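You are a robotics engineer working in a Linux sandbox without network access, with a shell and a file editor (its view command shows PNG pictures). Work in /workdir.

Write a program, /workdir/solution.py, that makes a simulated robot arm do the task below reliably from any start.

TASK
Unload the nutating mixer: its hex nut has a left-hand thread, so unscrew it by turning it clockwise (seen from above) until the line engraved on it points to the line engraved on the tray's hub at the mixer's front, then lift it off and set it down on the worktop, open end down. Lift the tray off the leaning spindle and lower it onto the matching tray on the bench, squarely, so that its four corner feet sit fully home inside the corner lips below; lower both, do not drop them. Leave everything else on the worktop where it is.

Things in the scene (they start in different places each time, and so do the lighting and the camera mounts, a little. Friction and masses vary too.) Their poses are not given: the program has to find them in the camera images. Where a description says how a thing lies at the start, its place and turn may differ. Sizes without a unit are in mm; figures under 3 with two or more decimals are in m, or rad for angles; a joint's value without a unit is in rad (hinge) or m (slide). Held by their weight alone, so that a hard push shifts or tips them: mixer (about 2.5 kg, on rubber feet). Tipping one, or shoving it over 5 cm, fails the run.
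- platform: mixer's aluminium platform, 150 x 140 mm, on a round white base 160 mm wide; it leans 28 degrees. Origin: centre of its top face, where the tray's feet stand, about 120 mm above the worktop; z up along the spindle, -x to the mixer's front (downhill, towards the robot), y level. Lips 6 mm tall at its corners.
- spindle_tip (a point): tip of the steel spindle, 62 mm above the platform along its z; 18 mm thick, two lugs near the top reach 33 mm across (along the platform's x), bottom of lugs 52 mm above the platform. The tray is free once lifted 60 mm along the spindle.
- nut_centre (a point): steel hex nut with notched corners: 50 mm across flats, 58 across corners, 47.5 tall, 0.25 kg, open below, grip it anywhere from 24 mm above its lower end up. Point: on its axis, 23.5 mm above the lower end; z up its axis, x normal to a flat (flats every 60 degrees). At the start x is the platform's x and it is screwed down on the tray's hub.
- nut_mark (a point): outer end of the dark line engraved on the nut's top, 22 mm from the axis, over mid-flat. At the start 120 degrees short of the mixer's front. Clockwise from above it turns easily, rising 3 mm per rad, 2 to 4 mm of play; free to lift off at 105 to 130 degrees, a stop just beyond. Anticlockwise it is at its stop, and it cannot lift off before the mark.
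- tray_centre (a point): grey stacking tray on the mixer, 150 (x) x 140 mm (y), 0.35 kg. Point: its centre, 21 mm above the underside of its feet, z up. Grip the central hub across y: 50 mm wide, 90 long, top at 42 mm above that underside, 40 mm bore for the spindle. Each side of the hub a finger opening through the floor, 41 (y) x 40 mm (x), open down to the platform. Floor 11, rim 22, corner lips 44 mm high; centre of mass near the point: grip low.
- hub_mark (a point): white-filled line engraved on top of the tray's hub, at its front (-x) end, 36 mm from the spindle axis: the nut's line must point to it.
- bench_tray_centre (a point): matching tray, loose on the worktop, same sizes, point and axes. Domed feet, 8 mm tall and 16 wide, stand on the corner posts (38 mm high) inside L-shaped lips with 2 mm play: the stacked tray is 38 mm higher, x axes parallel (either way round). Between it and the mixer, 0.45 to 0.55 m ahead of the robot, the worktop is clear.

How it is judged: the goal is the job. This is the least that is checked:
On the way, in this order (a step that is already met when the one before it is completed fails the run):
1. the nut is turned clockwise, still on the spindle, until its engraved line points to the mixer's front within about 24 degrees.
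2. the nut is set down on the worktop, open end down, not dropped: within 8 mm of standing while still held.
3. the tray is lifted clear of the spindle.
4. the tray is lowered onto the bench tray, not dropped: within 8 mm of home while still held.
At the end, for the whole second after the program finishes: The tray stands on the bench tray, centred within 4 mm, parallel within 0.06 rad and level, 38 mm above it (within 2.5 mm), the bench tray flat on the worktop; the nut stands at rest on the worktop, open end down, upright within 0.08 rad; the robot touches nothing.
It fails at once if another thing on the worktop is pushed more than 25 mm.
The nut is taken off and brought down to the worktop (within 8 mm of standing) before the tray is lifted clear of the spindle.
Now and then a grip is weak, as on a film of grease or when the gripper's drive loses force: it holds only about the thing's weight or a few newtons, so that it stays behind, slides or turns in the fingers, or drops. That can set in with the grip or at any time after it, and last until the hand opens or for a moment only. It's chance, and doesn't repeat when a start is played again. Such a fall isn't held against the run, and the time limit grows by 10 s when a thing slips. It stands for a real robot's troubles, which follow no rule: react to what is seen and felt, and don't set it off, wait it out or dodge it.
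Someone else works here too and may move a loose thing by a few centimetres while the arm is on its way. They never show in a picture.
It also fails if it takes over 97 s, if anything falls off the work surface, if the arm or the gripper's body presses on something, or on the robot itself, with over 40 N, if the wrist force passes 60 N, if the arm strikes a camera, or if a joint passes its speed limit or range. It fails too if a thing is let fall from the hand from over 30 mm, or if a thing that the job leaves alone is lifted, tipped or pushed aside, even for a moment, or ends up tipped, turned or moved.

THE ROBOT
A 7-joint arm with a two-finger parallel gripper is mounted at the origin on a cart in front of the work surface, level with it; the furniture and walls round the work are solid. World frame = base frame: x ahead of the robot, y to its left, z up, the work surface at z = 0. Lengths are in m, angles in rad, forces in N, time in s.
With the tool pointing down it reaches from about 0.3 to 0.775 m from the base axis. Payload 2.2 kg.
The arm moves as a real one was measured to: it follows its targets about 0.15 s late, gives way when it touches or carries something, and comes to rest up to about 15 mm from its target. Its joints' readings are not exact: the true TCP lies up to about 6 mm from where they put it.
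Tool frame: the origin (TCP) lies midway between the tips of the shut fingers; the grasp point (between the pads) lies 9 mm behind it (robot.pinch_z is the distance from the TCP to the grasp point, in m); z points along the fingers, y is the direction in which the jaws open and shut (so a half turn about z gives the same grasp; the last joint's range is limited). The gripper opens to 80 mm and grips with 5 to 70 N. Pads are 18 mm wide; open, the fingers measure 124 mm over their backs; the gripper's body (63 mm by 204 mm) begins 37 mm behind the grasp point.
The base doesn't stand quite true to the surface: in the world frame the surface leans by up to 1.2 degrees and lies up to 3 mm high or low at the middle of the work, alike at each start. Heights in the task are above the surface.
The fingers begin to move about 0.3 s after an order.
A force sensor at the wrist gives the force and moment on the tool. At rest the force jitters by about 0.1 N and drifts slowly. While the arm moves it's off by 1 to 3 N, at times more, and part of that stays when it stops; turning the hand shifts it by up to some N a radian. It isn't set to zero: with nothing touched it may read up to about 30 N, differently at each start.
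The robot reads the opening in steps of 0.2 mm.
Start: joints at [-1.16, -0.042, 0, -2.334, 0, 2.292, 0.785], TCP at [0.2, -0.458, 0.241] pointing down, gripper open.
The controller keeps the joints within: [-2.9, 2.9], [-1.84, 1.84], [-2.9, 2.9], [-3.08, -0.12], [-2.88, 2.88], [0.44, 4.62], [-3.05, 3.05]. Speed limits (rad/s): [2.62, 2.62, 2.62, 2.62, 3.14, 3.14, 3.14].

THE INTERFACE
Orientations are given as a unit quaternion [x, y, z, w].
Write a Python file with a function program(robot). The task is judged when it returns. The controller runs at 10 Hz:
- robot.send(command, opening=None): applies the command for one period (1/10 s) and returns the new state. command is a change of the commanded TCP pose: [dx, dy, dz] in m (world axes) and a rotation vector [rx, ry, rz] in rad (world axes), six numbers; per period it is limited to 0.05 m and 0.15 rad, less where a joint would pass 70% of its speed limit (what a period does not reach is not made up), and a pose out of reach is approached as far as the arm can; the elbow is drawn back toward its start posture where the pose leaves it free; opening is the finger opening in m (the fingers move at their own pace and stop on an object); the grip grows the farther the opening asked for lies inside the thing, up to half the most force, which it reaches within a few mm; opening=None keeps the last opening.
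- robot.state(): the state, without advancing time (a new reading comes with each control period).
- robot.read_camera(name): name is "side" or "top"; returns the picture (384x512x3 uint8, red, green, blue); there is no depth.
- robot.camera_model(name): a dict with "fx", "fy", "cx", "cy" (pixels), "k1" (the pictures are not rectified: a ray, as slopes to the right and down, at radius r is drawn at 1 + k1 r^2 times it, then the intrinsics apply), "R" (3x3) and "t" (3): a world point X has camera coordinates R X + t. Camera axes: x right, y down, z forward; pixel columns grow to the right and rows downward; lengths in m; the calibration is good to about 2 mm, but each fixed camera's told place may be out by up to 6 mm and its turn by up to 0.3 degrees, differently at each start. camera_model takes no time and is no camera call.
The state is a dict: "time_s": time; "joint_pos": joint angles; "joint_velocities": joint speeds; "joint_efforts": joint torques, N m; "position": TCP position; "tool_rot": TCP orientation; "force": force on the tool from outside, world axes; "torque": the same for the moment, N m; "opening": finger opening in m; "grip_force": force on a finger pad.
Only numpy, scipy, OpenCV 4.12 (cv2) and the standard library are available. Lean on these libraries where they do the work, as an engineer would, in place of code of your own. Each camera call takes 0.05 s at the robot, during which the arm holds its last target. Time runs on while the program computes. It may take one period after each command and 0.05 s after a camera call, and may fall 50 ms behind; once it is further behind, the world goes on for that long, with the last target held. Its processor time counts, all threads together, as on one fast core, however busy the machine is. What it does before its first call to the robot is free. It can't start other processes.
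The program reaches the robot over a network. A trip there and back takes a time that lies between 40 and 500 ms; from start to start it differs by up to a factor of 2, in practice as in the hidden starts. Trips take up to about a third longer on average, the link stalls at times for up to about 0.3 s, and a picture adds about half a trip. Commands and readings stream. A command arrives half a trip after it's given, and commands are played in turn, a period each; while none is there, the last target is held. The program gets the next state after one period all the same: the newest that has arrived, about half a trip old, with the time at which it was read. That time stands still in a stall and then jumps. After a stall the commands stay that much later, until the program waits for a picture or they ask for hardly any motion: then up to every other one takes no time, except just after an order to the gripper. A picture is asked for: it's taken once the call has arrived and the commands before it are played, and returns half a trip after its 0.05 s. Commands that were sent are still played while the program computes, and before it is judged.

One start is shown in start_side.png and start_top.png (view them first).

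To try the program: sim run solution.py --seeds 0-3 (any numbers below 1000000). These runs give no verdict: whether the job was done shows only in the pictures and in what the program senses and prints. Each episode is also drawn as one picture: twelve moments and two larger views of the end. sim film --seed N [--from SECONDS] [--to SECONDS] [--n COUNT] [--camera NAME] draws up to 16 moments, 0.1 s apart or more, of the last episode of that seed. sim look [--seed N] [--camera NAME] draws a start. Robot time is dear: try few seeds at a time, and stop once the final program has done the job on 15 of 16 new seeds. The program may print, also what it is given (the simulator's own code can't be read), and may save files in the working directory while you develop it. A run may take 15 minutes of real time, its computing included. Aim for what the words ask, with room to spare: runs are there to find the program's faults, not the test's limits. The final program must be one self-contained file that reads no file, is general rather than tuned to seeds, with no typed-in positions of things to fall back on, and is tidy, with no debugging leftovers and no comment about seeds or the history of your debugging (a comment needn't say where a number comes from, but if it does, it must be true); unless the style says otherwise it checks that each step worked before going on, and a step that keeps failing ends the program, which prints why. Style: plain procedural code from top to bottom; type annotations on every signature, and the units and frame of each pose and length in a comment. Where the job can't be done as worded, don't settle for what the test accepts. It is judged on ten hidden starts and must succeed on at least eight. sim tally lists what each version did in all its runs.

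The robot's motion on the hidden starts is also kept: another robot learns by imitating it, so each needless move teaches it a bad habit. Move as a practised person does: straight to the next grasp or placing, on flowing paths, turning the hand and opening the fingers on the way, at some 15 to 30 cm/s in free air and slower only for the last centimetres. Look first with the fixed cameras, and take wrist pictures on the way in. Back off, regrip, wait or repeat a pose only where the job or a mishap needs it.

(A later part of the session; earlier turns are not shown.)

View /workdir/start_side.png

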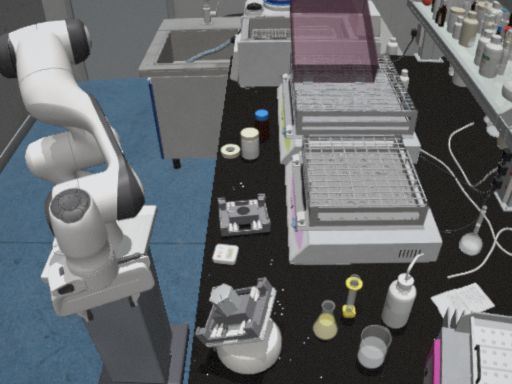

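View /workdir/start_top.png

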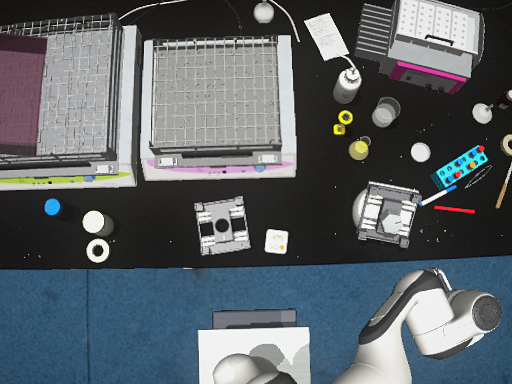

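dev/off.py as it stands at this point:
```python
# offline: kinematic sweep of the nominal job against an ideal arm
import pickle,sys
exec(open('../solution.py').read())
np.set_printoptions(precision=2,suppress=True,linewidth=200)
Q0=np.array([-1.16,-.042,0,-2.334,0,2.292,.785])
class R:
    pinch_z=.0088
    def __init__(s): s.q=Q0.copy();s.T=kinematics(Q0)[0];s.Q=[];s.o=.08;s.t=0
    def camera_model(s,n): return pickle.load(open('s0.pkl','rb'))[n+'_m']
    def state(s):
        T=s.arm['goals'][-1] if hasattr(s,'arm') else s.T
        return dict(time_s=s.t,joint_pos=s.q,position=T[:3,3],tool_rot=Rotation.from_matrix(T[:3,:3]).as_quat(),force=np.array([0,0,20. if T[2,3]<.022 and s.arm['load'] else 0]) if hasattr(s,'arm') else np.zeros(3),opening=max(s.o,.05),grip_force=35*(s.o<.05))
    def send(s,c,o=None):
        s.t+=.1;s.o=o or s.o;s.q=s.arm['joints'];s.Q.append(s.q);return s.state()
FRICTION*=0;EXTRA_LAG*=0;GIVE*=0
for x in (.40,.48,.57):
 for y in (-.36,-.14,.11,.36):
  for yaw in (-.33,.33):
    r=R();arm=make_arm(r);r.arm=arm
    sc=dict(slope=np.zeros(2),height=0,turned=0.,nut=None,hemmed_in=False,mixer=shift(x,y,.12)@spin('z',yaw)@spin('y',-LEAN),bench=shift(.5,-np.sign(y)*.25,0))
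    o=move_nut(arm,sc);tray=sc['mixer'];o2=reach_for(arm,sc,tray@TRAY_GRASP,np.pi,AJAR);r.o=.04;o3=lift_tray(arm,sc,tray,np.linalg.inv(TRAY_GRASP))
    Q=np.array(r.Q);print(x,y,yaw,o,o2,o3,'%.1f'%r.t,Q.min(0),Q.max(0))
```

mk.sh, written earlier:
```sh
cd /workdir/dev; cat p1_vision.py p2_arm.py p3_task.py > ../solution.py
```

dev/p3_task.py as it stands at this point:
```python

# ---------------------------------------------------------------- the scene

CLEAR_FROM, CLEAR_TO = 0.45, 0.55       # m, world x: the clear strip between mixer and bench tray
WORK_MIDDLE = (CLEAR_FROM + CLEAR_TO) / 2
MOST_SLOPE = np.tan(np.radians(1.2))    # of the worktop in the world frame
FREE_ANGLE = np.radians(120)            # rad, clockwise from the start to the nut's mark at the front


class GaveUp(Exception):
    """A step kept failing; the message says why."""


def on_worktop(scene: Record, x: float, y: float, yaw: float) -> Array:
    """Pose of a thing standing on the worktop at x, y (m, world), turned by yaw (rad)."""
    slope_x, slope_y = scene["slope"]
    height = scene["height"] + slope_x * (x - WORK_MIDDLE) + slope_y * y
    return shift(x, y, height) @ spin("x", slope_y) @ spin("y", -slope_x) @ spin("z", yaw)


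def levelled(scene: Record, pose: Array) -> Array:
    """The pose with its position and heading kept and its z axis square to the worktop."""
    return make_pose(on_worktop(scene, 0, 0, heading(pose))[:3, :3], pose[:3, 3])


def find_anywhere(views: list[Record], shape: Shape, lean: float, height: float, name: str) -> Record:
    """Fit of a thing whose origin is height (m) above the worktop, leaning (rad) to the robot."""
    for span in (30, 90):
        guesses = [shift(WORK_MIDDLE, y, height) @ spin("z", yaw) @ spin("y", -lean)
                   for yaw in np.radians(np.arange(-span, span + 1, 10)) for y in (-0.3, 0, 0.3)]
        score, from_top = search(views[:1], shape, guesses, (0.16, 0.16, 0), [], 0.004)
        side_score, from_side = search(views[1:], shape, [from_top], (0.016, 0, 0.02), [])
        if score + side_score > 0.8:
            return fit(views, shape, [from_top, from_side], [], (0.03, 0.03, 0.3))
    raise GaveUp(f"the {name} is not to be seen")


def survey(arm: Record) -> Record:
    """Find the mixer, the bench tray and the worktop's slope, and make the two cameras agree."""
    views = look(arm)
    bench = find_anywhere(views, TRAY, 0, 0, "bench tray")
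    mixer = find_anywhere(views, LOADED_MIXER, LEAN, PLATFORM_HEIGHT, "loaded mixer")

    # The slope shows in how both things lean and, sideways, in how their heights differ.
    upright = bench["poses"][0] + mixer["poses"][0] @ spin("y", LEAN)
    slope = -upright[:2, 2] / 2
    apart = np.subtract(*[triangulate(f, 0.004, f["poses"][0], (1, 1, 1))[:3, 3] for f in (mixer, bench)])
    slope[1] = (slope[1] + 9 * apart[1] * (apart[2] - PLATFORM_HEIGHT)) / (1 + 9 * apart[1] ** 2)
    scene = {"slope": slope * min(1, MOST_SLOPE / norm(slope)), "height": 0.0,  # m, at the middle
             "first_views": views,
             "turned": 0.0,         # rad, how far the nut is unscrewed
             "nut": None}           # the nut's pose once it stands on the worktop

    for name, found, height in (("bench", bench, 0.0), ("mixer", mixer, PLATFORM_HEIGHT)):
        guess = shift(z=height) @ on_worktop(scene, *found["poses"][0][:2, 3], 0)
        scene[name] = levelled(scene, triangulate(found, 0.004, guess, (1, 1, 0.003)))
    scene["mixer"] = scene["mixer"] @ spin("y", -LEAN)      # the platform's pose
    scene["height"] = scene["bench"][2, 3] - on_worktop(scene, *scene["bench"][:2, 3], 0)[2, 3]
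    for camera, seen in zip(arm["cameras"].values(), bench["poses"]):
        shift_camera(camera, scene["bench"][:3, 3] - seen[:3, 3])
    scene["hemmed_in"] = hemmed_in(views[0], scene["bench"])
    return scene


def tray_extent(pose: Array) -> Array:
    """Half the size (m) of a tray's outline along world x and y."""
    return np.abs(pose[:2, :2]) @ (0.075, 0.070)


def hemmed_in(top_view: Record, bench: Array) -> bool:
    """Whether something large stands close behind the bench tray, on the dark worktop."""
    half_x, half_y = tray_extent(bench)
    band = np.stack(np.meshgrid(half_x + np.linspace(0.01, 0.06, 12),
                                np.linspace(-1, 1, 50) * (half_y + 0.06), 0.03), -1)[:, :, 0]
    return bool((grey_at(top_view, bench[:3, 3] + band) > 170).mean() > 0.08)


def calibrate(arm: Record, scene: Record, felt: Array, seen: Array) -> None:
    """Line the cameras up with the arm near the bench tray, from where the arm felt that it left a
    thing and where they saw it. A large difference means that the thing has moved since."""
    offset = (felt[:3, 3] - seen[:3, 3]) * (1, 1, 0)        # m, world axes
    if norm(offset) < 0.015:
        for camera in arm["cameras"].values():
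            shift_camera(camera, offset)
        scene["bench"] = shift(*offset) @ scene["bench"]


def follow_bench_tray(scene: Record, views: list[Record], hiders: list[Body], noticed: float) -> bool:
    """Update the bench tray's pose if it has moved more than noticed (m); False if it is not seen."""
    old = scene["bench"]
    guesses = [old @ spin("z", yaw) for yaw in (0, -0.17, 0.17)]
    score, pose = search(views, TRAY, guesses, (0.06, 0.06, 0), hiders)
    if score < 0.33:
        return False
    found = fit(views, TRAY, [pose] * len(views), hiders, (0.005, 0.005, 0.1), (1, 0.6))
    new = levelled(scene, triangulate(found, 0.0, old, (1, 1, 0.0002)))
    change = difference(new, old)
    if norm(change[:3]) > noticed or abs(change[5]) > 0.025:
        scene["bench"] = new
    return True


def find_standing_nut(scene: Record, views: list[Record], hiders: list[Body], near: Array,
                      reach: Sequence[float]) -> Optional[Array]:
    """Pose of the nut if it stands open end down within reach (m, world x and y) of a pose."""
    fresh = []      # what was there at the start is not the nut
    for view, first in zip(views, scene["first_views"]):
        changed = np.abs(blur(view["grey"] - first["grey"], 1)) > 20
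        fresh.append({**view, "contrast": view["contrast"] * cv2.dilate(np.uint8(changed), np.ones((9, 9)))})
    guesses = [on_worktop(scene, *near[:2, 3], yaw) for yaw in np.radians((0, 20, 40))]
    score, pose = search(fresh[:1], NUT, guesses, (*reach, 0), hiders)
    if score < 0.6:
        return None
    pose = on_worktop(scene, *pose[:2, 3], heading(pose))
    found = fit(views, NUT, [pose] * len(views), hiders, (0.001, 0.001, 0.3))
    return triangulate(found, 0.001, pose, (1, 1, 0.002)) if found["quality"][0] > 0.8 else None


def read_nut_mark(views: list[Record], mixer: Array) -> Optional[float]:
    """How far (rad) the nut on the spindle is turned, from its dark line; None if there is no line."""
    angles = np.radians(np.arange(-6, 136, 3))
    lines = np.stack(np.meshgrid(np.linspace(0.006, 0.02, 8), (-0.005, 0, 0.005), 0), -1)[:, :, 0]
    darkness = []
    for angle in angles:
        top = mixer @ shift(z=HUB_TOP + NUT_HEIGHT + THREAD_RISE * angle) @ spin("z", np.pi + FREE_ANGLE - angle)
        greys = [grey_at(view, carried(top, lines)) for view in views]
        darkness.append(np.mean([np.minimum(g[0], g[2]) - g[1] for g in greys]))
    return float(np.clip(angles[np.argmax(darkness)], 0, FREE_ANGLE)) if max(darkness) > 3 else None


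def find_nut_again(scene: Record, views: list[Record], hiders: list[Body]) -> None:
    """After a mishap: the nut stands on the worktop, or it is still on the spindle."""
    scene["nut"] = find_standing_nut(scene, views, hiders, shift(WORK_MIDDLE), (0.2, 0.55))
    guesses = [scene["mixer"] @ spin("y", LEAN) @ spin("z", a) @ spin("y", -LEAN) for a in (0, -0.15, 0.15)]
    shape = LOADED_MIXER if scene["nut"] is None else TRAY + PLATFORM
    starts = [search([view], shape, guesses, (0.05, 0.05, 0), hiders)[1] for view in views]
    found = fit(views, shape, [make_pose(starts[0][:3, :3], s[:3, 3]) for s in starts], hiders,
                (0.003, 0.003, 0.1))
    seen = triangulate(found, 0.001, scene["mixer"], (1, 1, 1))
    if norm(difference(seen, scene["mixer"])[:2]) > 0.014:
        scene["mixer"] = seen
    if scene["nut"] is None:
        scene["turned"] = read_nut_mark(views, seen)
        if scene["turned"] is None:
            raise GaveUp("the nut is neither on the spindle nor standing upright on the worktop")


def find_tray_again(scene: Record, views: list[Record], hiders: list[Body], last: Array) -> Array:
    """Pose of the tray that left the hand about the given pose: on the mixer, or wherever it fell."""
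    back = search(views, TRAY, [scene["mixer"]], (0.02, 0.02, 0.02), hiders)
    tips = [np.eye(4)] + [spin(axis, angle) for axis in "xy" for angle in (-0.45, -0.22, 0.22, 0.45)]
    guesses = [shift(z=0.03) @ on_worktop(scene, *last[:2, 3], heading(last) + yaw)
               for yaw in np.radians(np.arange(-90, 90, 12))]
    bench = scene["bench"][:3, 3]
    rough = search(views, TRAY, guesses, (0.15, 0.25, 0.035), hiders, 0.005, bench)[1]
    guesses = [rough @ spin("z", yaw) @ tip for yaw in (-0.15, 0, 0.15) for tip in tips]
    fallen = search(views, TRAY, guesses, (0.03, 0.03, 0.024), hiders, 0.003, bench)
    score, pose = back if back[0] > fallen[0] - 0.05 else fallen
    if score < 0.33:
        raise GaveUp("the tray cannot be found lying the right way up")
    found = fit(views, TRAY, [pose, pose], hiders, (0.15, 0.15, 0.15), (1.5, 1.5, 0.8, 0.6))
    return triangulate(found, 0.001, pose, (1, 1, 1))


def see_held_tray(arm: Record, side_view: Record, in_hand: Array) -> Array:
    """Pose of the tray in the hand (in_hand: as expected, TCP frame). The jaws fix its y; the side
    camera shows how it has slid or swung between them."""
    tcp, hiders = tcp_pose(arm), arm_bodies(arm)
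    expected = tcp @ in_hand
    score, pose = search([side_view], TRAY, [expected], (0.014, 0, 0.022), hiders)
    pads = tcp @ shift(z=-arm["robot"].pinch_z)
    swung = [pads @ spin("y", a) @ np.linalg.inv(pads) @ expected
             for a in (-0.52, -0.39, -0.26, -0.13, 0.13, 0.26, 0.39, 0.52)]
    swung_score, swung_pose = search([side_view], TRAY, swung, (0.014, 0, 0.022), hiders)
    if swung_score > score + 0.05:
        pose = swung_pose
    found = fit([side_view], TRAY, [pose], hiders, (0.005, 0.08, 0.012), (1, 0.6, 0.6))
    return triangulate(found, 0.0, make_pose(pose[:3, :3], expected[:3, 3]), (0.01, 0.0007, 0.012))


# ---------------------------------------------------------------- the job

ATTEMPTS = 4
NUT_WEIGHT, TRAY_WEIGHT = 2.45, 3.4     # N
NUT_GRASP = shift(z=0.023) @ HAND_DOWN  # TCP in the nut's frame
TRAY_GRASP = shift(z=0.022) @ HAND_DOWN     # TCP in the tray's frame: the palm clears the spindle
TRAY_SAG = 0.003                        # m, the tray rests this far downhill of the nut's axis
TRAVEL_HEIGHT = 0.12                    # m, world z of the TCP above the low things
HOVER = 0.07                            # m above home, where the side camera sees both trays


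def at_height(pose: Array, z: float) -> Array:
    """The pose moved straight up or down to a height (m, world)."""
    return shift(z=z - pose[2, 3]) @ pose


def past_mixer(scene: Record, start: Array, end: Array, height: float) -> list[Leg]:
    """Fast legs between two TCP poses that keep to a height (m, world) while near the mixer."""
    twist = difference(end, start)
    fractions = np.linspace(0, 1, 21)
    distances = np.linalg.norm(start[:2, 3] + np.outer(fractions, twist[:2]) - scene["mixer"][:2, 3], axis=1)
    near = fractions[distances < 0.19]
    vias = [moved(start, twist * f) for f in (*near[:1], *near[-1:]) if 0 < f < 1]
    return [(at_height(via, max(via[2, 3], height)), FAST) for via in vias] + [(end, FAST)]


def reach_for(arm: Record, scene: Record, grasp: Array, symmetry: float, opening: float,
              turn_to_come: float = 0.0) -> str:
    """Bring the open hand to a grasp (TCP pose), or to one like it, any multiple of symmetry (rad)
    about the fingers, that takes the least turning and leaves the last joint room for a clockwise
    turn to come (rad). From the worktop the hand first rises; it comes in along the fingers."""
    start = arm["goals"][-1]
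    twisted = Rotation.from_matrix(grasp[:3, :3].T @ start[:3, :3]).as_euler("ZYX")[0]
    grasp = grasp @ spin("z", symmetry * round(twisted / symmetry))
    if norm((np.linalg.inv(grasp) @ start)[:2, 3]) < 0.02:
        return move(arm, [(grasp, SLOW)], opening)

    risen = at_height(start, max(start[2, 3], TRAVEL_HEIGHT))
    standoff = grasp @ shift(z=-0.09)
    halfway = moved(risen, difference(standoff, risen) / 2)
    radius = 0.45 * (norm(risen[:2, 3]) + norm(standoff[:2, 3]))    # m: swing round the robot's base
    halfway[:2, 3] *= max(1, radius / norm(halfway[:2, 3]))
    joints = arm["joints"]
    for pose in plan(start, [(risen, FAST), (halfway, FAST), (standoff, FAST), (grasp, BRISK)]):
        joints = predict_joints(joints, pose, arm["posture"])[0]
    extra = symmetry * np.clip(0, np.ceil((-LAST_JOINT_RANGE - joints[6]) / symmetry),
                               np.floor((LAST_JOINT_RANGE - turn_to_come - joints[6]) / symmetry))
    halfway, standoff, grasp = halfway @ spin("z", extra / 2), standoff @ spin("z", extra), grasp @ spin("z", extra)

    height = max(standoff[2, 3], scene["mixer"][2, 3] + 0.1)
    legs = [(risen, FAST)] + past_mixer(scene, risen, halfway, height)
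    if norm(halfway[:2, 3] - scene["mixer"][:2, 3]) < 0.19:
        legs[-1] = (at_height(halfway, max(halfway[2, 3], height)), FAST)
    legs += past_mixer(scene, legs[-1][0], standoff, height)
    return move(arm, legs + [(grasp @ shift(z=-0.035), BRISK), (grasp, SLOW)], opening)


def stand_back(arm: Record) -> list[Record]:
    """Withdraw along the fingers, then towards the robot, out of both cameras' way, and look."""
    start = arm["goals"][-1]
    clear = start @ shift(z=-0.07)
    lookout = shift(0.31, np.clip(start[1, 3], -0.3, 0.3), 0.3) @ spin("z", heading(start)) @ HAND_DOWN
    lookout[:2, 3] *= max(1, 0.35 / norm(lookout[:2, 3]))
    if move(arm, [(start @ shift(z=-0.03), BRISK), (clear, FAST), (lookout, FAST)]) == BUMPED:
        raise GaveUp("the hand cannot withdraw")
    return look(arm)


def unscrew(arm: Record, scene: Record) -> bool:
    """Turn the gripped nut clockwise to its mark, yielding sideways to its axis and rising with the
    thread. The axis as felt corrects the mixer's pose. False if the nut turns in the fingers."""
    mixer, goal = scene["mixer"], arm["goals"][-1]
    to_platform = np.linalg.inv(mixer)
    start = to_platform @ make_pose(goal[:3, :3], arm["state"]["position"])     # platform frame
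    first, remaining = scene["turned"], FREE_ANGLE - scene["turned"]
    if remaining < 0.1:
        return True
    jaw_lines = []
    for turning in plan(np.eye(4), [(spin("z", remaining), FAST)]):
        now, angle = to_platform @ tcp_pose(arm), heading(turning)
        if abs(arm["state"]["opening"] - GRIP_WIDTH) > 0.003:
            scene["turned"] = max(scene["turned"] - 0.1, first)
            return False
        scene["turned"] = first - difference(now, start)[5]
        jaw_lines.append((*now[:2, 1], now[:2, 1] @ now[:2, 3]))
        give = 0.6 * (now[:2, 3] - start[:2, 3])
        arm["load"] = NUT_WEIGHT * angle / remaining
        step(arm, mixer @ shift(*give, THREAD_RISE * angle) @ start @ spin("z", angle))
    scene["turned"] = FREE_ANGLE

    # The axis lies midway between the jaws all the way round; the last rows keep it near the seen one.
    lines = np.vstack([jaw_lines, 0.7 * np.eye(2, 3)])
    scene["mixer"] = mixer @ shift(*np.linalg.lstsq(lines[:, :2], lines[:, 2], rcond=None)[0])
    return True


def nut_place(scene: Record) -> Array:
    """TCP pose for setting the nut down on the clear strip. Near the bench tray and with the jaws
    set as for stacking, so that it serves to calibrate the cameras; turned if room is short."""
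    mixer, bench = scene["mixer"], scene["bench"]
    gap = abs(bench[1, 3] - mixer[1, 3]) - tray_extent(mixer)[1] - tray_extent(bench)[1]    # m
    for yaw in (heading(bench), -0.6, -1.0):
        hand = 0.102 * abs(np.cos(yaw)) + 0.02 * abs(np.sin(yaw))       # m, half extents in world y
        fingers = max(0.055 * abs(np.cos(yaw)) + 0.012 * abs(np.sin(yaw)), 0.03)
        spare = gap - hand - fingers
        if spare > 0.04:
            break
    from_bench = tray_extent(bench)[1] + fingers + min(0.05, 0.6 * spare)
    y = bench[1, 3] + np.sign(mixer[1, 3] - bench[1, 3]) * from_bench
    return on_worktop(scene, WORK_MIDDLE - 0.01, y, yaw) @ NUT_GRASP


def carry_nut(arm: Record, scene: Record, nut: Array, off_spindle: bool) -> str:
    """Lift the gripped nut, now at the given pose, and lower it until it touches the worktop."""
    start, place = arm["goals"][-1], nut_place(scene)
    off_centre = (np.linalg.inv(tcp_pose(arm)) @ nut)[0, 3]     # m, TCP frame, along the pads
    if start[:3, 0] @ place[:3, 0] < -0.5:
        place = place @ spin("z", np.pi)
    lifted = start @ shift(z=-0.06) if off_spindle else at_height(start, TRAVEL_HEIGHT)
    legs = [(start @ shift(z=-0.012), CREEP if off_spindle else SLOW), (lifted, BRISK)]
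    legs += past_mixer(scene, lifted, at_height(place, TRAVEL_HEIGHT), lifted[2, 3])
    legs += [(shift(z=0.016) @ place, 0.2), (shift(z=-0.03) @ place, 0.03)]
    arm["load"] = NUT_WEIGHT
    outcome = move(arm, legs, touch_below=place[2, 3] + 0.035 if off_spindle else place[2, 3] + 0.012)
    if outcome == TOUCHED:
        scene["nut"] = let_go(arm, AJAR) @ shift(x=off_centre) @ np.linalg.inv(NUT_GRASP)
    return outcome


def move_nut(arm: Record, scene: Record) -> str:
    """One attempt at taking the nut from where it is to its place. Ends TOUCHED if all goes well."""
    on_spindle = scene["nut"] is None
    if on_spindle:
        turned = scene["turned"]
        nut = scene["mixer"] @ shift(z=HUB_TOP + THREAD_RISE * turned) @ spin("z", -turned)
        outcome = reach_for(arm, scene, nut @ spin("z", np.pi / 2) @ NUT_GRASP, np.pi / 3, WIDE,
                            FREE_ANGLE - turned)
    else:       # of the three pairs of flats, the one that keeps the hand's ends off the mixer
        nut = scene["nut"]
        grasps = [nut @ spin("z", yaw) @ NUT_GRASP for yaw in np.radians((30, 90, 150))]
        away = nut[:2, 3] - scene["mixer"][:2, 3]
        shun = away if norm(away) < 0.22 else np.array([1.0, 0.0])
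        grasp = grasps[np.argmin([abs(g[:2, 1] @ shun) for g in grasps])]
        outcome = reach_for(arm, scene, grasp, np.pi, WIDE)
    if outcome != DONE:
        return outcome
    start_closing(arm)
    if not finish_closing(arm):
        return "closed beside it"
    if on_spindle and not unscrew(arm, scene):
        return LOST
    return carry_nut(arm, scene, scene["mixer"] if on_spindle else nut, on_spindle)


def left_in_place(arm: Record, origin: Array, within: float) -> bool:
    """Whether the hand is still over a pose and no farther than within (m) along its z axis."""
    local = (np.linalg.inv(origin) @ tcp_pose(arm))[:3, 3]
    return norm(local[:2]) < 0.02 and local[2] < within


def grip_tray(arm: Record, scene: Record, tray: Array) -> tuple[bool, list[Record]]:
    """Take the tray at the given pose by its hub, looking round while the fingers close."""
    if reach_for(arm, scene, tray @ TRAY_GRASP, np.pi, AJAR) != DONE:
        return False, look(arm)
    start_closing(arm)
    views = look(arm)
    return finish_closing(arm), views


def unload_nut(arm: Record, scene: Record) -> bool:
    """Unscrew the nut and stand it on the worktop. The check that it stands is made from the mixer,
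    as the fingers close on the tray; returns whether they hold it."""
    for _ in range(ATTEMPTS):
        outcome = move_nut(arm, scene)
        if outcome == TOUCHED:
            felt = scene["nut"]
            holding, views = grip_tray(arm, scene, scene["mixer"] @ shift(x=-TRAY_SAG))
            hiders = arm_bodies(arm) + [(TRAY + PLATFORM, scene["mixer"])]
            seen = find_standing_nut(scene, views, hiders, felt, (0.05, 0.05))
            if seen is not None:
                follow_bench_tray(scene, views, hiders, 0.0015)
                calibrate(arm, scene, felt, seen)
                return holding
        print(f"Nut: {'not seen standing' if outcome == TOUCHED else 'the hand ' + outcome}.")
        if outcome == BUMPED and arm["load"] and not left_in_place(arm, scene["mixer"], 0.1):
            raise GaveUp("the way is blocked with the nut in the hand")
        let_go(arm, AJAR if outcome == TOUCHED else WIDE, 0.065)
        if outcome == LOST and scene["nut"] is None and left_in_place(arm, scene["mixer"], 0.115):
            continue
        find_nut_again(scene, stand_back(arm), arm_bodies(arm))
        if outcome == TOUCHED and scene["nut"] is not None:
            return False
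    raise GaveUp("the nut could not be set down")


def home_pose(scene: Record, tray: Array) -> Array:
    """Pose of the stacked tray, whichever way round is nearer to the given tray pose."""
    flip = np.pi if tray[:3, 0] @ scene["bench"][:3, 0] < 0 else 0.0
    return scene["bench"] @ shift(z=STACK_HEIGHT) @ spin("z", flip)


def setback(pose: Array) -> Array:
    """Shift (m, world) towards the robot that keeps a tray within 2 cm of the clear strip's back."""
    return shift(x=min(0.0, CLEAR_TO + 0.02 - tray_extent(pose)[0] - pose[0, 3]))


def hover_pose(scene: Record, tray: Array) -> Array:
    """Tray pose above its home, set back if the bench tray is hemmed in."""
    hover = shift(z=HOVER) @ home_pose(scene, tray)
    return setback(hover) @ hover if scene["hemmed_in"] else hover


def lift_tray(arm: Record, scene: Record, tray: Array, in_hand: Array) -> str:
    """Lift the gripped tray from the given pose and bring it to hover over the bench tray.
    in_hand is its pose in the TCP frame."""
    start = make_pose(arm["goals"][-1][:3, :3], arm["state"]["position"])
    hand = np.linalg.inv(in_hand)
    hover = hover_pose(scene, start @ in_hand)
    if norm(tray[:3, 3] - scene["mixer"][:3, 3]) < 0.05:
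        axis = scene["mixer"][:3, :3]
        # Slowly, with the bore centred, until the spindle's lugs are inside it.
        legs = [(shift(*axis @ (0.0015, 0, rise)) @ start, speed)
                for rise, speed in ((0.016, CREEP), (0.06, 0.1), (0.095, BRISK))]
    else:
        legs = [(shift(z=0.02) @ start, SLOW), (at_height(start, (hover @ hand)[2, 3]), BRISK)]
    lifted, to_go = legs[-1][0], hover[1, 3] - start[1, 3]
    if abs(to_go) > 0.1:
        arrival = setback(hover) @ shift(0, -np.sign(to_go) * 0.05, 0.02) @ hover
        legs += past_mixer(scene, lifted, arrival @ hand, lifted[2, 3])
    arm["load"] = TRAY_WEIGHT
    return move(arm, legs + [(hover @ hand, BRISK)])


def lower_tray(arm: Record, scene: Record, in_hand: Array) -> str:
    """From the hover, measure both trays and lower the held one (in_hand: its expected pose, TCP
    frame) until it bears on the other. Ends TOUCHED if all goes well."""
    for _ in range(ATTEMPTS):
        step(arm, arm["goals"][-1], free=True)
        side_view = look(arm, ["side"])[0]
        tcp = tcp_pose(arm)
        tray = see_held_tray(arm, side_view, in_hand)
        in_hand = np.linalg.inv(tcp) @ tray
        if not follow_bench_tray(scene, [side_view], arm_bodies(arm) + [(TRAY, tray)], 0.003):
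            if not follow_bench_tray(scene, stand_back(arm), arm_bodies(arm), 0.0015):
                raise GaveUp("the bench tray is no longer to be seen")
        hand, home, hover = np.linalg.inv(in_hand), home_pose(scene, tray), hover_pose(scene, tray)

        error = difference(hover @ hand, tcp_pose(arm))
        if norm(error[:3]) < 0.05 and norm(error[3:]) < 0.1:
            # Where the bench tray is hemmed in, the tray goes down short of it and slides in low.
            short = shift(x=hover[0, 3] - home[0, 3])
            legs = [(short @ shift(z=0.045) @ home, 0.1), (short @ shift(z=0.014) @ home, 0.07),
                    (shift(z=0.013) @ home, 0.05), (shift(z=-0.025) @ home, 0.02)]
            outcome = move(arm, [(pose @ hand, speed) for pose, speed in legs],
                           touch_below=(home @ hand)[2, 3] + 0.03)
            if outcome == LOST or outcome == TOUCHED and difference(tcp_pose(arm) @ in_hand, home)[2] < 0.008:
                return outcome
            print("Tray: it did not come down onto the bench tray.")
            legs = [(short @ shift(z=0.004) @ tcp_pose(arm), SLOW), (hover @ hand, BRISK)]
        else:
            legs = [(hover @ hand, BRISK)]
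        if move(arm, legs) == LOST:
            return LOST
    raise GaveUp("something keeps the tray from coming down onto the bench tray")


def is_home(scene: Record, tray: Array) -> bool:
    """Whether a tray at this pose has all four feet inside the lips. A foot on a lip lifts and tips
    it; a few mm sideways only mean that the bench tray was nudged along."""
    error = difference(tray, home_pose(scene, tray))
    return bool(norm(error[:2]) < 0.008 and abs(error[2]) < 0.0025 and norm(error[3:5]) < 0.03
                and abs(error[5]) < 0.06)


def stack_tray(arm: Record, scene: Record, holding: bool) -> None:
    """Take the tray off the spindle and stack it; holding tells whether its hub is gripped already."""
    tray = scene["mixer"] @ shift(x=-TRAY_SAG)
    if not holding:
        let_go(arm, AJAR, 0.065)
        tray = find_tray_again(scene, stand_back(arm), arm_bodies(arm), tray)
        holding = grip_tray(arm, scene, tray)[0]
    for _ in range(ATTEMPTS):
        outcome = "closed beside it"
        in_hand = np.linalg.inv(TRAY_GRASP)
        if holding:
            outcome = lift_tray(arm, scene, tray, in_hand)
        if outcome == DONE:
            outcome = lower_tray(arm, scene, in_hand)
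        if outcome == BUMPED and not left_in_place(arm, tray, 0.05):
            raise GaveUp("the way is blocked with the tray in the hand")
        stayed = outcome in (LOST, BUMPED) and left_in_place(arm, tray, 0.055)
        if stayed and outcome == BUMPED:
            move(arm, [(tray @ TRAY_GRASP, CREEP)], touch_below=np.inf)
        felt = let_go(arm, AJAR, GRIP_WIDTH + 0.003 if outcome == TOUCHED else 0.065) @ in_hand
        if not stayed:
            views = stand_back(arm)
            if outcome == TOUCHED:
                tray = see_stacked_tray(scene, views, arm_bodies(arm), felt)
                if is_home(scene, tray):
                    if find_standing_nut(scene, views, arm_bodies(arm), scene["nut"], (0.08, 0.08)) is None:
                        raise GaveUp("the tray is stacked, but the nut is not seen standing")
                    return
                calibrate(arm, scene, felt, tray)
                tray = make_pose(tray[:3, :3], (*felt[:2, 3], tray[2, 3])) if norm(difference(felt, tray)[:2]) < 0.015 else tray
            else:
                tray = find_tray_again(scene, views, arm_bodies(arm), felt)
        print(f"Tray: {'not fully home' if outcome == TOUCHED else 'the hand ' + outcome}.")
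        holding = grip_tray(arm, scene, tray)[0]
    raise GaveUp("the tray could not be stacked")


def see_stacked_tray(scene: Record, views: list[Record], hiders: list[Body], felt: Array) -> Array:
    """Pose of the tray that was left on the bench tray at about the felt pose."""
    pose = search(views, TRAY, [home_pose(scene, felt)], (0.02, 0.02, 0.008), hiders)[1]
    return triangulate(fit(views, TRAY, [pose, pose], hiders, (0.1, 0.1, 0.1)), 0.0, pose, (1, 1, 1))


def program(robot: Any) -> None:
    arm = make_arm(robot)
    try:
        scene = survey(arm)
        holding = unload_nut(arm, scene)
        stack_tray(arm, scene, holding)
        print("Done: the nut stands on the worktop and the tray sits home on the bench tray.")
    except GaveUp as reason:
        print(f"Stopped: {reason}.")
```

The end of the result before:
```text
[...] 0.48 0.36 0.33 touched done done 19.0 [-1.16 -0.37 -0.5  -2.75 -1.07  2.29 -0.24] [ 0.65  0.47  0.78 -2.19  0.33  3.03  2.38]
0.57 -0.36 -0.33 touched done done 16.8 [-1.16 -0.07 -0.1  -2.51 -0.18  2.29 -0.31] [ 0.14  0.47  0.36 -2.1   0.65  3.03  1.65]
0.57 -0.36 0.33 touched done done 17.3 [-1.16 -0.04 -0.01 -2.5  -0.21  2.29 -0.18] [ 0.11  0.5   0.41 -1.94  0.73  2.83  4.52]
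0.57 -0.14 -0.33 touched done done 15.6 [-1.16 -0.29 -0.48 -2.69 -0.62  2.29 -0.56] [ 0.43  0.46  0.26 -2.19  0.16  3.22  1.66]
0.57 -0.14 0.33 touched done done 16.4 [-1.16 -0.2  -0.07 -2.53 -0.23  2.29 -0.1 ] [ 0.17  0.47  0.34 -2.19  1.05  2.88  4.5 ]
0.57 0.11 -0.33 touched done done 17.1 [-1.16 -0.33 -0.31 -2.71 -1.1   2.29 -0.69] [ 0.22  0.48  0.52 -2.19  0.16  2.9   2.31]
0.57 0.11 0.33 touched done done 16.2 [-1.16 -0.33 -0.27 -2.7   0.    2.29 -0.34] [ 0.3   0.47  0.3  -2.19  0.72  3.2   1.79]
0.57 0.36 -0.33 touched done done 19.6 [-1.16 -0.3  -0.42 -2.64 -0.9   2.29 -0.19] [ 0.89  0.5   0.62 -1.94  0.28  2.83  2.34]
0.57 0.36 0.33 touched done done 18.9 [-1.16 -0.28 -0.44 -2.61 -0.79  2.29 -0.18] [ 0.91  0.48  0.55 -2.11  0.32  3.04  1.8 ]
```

```bash
cd /workdir/dev; python3 - <<'E'
s=open('p3_task.py').read()
a=s.index('def reach_for(');b=s.index('def stand_back(')
s=s[:a]+'''def reach_for(arm: Record, scene: Record, grasp: Array, symmetry: float, opening: float,
              turn_to_come: float = 0.0) -> str:
    """Bring the open hand to a grasp (TCP pose), coming in along the fingers. The grasp is turned by
    a multiple of symmetry (rad) if the last joint lacks room for it, or for a clockwise turn to come
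    (rad)."""
    start = arm["goals"][-1]
    local = np.linalg.inv(grasp) @ start        # the hand in the grasp's frame
    if norm(local[:2, 3]) < 0.02:
        return move(arm, [(grasp @ spin("z", symmetry * round(heading(local) / symmetry)), SLOW)], opening)
    if grasp[0, 0] < 0:
        grasp = grasp @ spin("z", np.pi)

    risen = at_height(start, max(start[2, 3], TRAVEL_HEIGHT))
    above = shift(z=0.04) @ grasp @ shift(z=-0.055)
    halfway = moved(risen, difference(above, risen) / 2)
    radius = 0.45 * (norm(risen[:2, 3]) + norm(above[:2, 3]))       # m: swing round the robot's base
    halfway[:2, 3] *= max(1, radius / norm(halfway[:2, 3]))
    joints = arm["joints"]
    for pose in plan(start, [(risen, FAST), (halfway, FAST), (above, FAST), (grasp, SLOW)]):
        joints = predict_joints(joints, pose, arm["posture"])[0]
    extra = symmetry * np.clip(0, np.ceil((-LAST_JOINT_RANGE - joints[6]) / symmetry),
                               np.floor((LAST_JOINT_RANGE - turn_to_come - joints[6]) / symmetry))
    halfway = halfway @ spin("z", extra / 2)
    above, grasp = above @ spin("z", extra), grasp @ spin("z", extra)

    legs = clear_of_mixer(scene, [risen, halfway, above], scene["mixer"][2, 3] + 0.105)
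    return move(arm, legs + [(grasp @ shift(z=-0.055), 0.2), (grasp @ shift(z=-0.03), BRISK),
                             (grasp, SLOW)], opening)


'''+s[b:]
a=s.index('def past_mixer(');b=s.index('def reach_for(')
s=s[:a]+'''def clear_of_mixer(scene: Record, corners: list[Array], height: float) -> list[Leg]:
    """Fast legs through the TCP poses that keep to a height (m, world) while near the mixer."""
    fractions, poses = np.linspace(0, 1, 21), [corners[0]]
    for start, end in zip(corners, corners[1:]):
        twist = difference(end, start)
        points = start[:2, 3] + np.outer(fractions, twist[:2])
        near = fractions[np.linalg.norm(points - scene["mixer"][:2, 3], axis=1) < 0.19]
        vias = [moved(start, twist * f) for f in (*near[:1], *near[-1:]) if f > 0]
        poses += [at_height(via, max(via[2, 3], height)) for via in vias]
        if 1 not in near or end is corners[-1]:
            poses.append(end)
    return [(pose, FAST) for pose in poses]


'''+s[b:]
s=s.replace('''    if start[:3, 0] @ place[:3, 0] < -0.5:
        place = place @ spin("z", np.pi)
    lifted = start @ shift(z=-0.06) if off_spindle else at_height(start, TRAVEL_HEIGHT)
    legs = [(start @ shift(z=-0.012), CREEP if off_spindle else SLOW), (lifted, BRISK)]
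    legs += past_mixer(scene, lifted, at_height(place, TRAVEL_HEIGHT), lifted[2, 3])
''','''    free = start @ shift(z=-0.035)
    lifted = at_height(free, max(free[2, 3] + 0.025, TRAVEL_HEIGHT))
    legs = [(start @ shift(z=-0.012), CREEP if off_spindle else SLOW), (free, 0.1)]
    legs += clear_of_mixer(scene, [lifted, at_height(place, TRAVEL_HEIGHT)], lifted[2, 3])
''')
s=s.replace('''((0.016, CREEP), (0.06, 0.1), (0.095, BRISK))]''','''((0.016, CREEP), (0.075, 0.1))]
        legs.append((shift(z=0.025) @ legs[-1][0], BRISK))''')
s=s.replace("legs += past_mixer(scene, lifted, arrival @ hand, lifted[2, 3])","legs += clear_of_mixer(scene, [lifted, arrival @ hand], lifted[2, 3])")
s=s.replace('''nut @ spin("z", np.pi / 2) @ NUT_GRASP''','''nut @ spin("z", np.pi / 6) @ NUT_GRASP''')
open('p3_task.py','w').write(s)
E
sh mk.sh; python3 off.py
```

```text
0.4 -0.36 -0.33 touched done done 17.1 [-1.16 -0.31 -0.62 -2.79 -0.25  2.29 -1.11] [ 0.02  0.47  0.54 -2.18  1.38  2.95  1.42]
0.4 -0.36 0.33 touched done done 17.9 [-1.16 -0.28 -0.36 -2.72 -0.29  2.29 -1.61] [-0.02  0.47  0.63 -2.18  0.98  2.82  1.43]
0.4 -0.14 -0.33 touched done done 15.9 [-1.16 -0.7  -0.09 -3.08 -0.21  2.29  0.11] [ 0.19  0.47  0.3  -2.19  0.85  3.43  1.94]
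0.4 -0.14 0.33 touched done done 15.9 [-1.16 -0.59 -1.3  -2.93 -0.18  2.29 -1.3 ] [ 0.94  0.47  0.37 -2.19  1.    3.11  1.36]
0.4 0.11 -0.33 touched done done 16.5 [-1.16 -0.82 -0.3  -3.04 -0.48  2.29  0.08] [ 0.02  0.47  1.32 -2.19  0.25  3.2   2.08]
0.4 0.11 0.33 touched done done 16.2 [-1.16 -0.84 -0.57 -3.1  -0.1   2.29 -0.13] [ 0.79  0.47  0.23 -2.19  0.97  3.43  1.79]
0.4 0.36 -0.33 touched done done 20.2 [-1.16 -0.44 -0.67 -2.72 -0.96  2.29 -3.01] [ 0.82  0.47  0.77 -2.18  0.3   2.82  2.14]
0.4 0.36 0.33 touched done done 19.2 [-1.16 -0.52 -0.56 -2.89 -1.37  2.29 -1.02] [ 0.57  0.47  0.68 -2.18  0.27  2.96  2.39]
0.48 -0.36 -0.33 touched done done 16.8 [-1.16 -0.16 -0.24 -2.65 -0.22  2.29 -0.8 ] [ 0.06  0.46  0.47 -2.19  1.05  3.03  1.43]
0.48 -0.36 0.33 touched done done 17.7 [-1.16 -0.15 -0.17 -2.6  -0.27  2.29 -1.46] [ 0.03  0.48  0.53 -2.17  0.9   2.83  1.41]
0.48 -0.14 -0.33 touched done done 17.1 [-1.16 -0.45 -0.04 -2.85 -1.66  2.29  0.22] [ 0.24  0.47  0.7  -2.19  0.5   3.24  2.28]
0.48 -0.14 0.33 touched done done 16.2 [-1.16 -0.37 -0.47 -2.73 -0.19  2.29 -1.34] [ 0.18  0.46  0.41 -2.19  1.31  2.85  1.37]
0.48 0.11 -0.33 touched done done 16.9 [-1.16 -0.54 -0.36 -2.87 -1.38  2.29  0.11] [ 0.13  0.47  1.17 -2.19  0.16  3.02  2.58]
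0.48 0.11 0.33 touched done done 17.2 [-1.16 -0.54 -0.62 -2.9   0.    2.29 -0.78] [ 1.03  0.48  0.18 -2.19  1.69  3.21  1.78]
0.48 0.36 -0.33 touched done done 19.5 [-1.16 -0.34 -0.54 -2.67 -0.94  2.29 -0.13] [ 0.8   0.48  0.71 -2.17  0.29  2.83  2.58]
0.48 0.36 0.33 touched done done 18.9 [-1.16 -0.36 -0.5  -2.74 -1.04  2.29 -0.11] [ 0.68  0.47  0.66 -2.19  0.33  3.04  2.37]
0.57 -0.36 -0.33 touched done done 16.9 [-1.16 -0.08 -0.09 -2.5  -0.18  2.29 -0.29] [ 0.14  0.47  0.37 -2.1   0.64  3.03  1.66]
0.57 -0.36 0.33 touched done done 17.6 [-1.16 -0.05  0.   -2.48 -0.24  2.29 -1.23] [ 0.11  0.5   0.42 -1.94  0.72  2.83  1.38]
0.57 -0.14 -0.33 touched done done 15.6 [-1.16 -0.28 -0.48 -2.66 -0.6   2.29 -0.54] [ 0.42  0.46  0.23 -2.19  0.16  3.22  1.63]
0.57 -0.14 0.33 touched done done 16.0 [-1.16 -0.23 -0.11 -2.59 -0.15  2.29 -1.16] [ 0.19  0.47  0.32 -2.19  1.07  2.87  1.35]
0.57 0.11 -0.33 touched done done 16.9 [-1.16 -0.31 -0.31 -2.68 -1.1   2.29 -0.7 ] [ 0.23  0.47  0.49 -2.19  0.16  2.91  2.31]
0.57 0.11 0.33 touched done done 16.2 [-1.16 -0.32 -0.27 -2.7   0.    2.29 -0.36] [ 0.33  0.48  0.26 -2.19  0.7   3.2   1.79]
0.57 0.36 -0.33 touched done done 19.4 [-1.16 -0.3  -0.42 -2.62 -0.91  2.29 -0.21] [ 0.87  0.5   0.62 -1.94  0.27  2.83  2.34]
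0.57 0.36 0.33 touched done done 19.0 [-1.16 -0.3  -0.42 -2.64 -0.79  2.29 -0.06] [ 0.9   0.47  0.54 -2.11  0.31  3.04  1.79]
```

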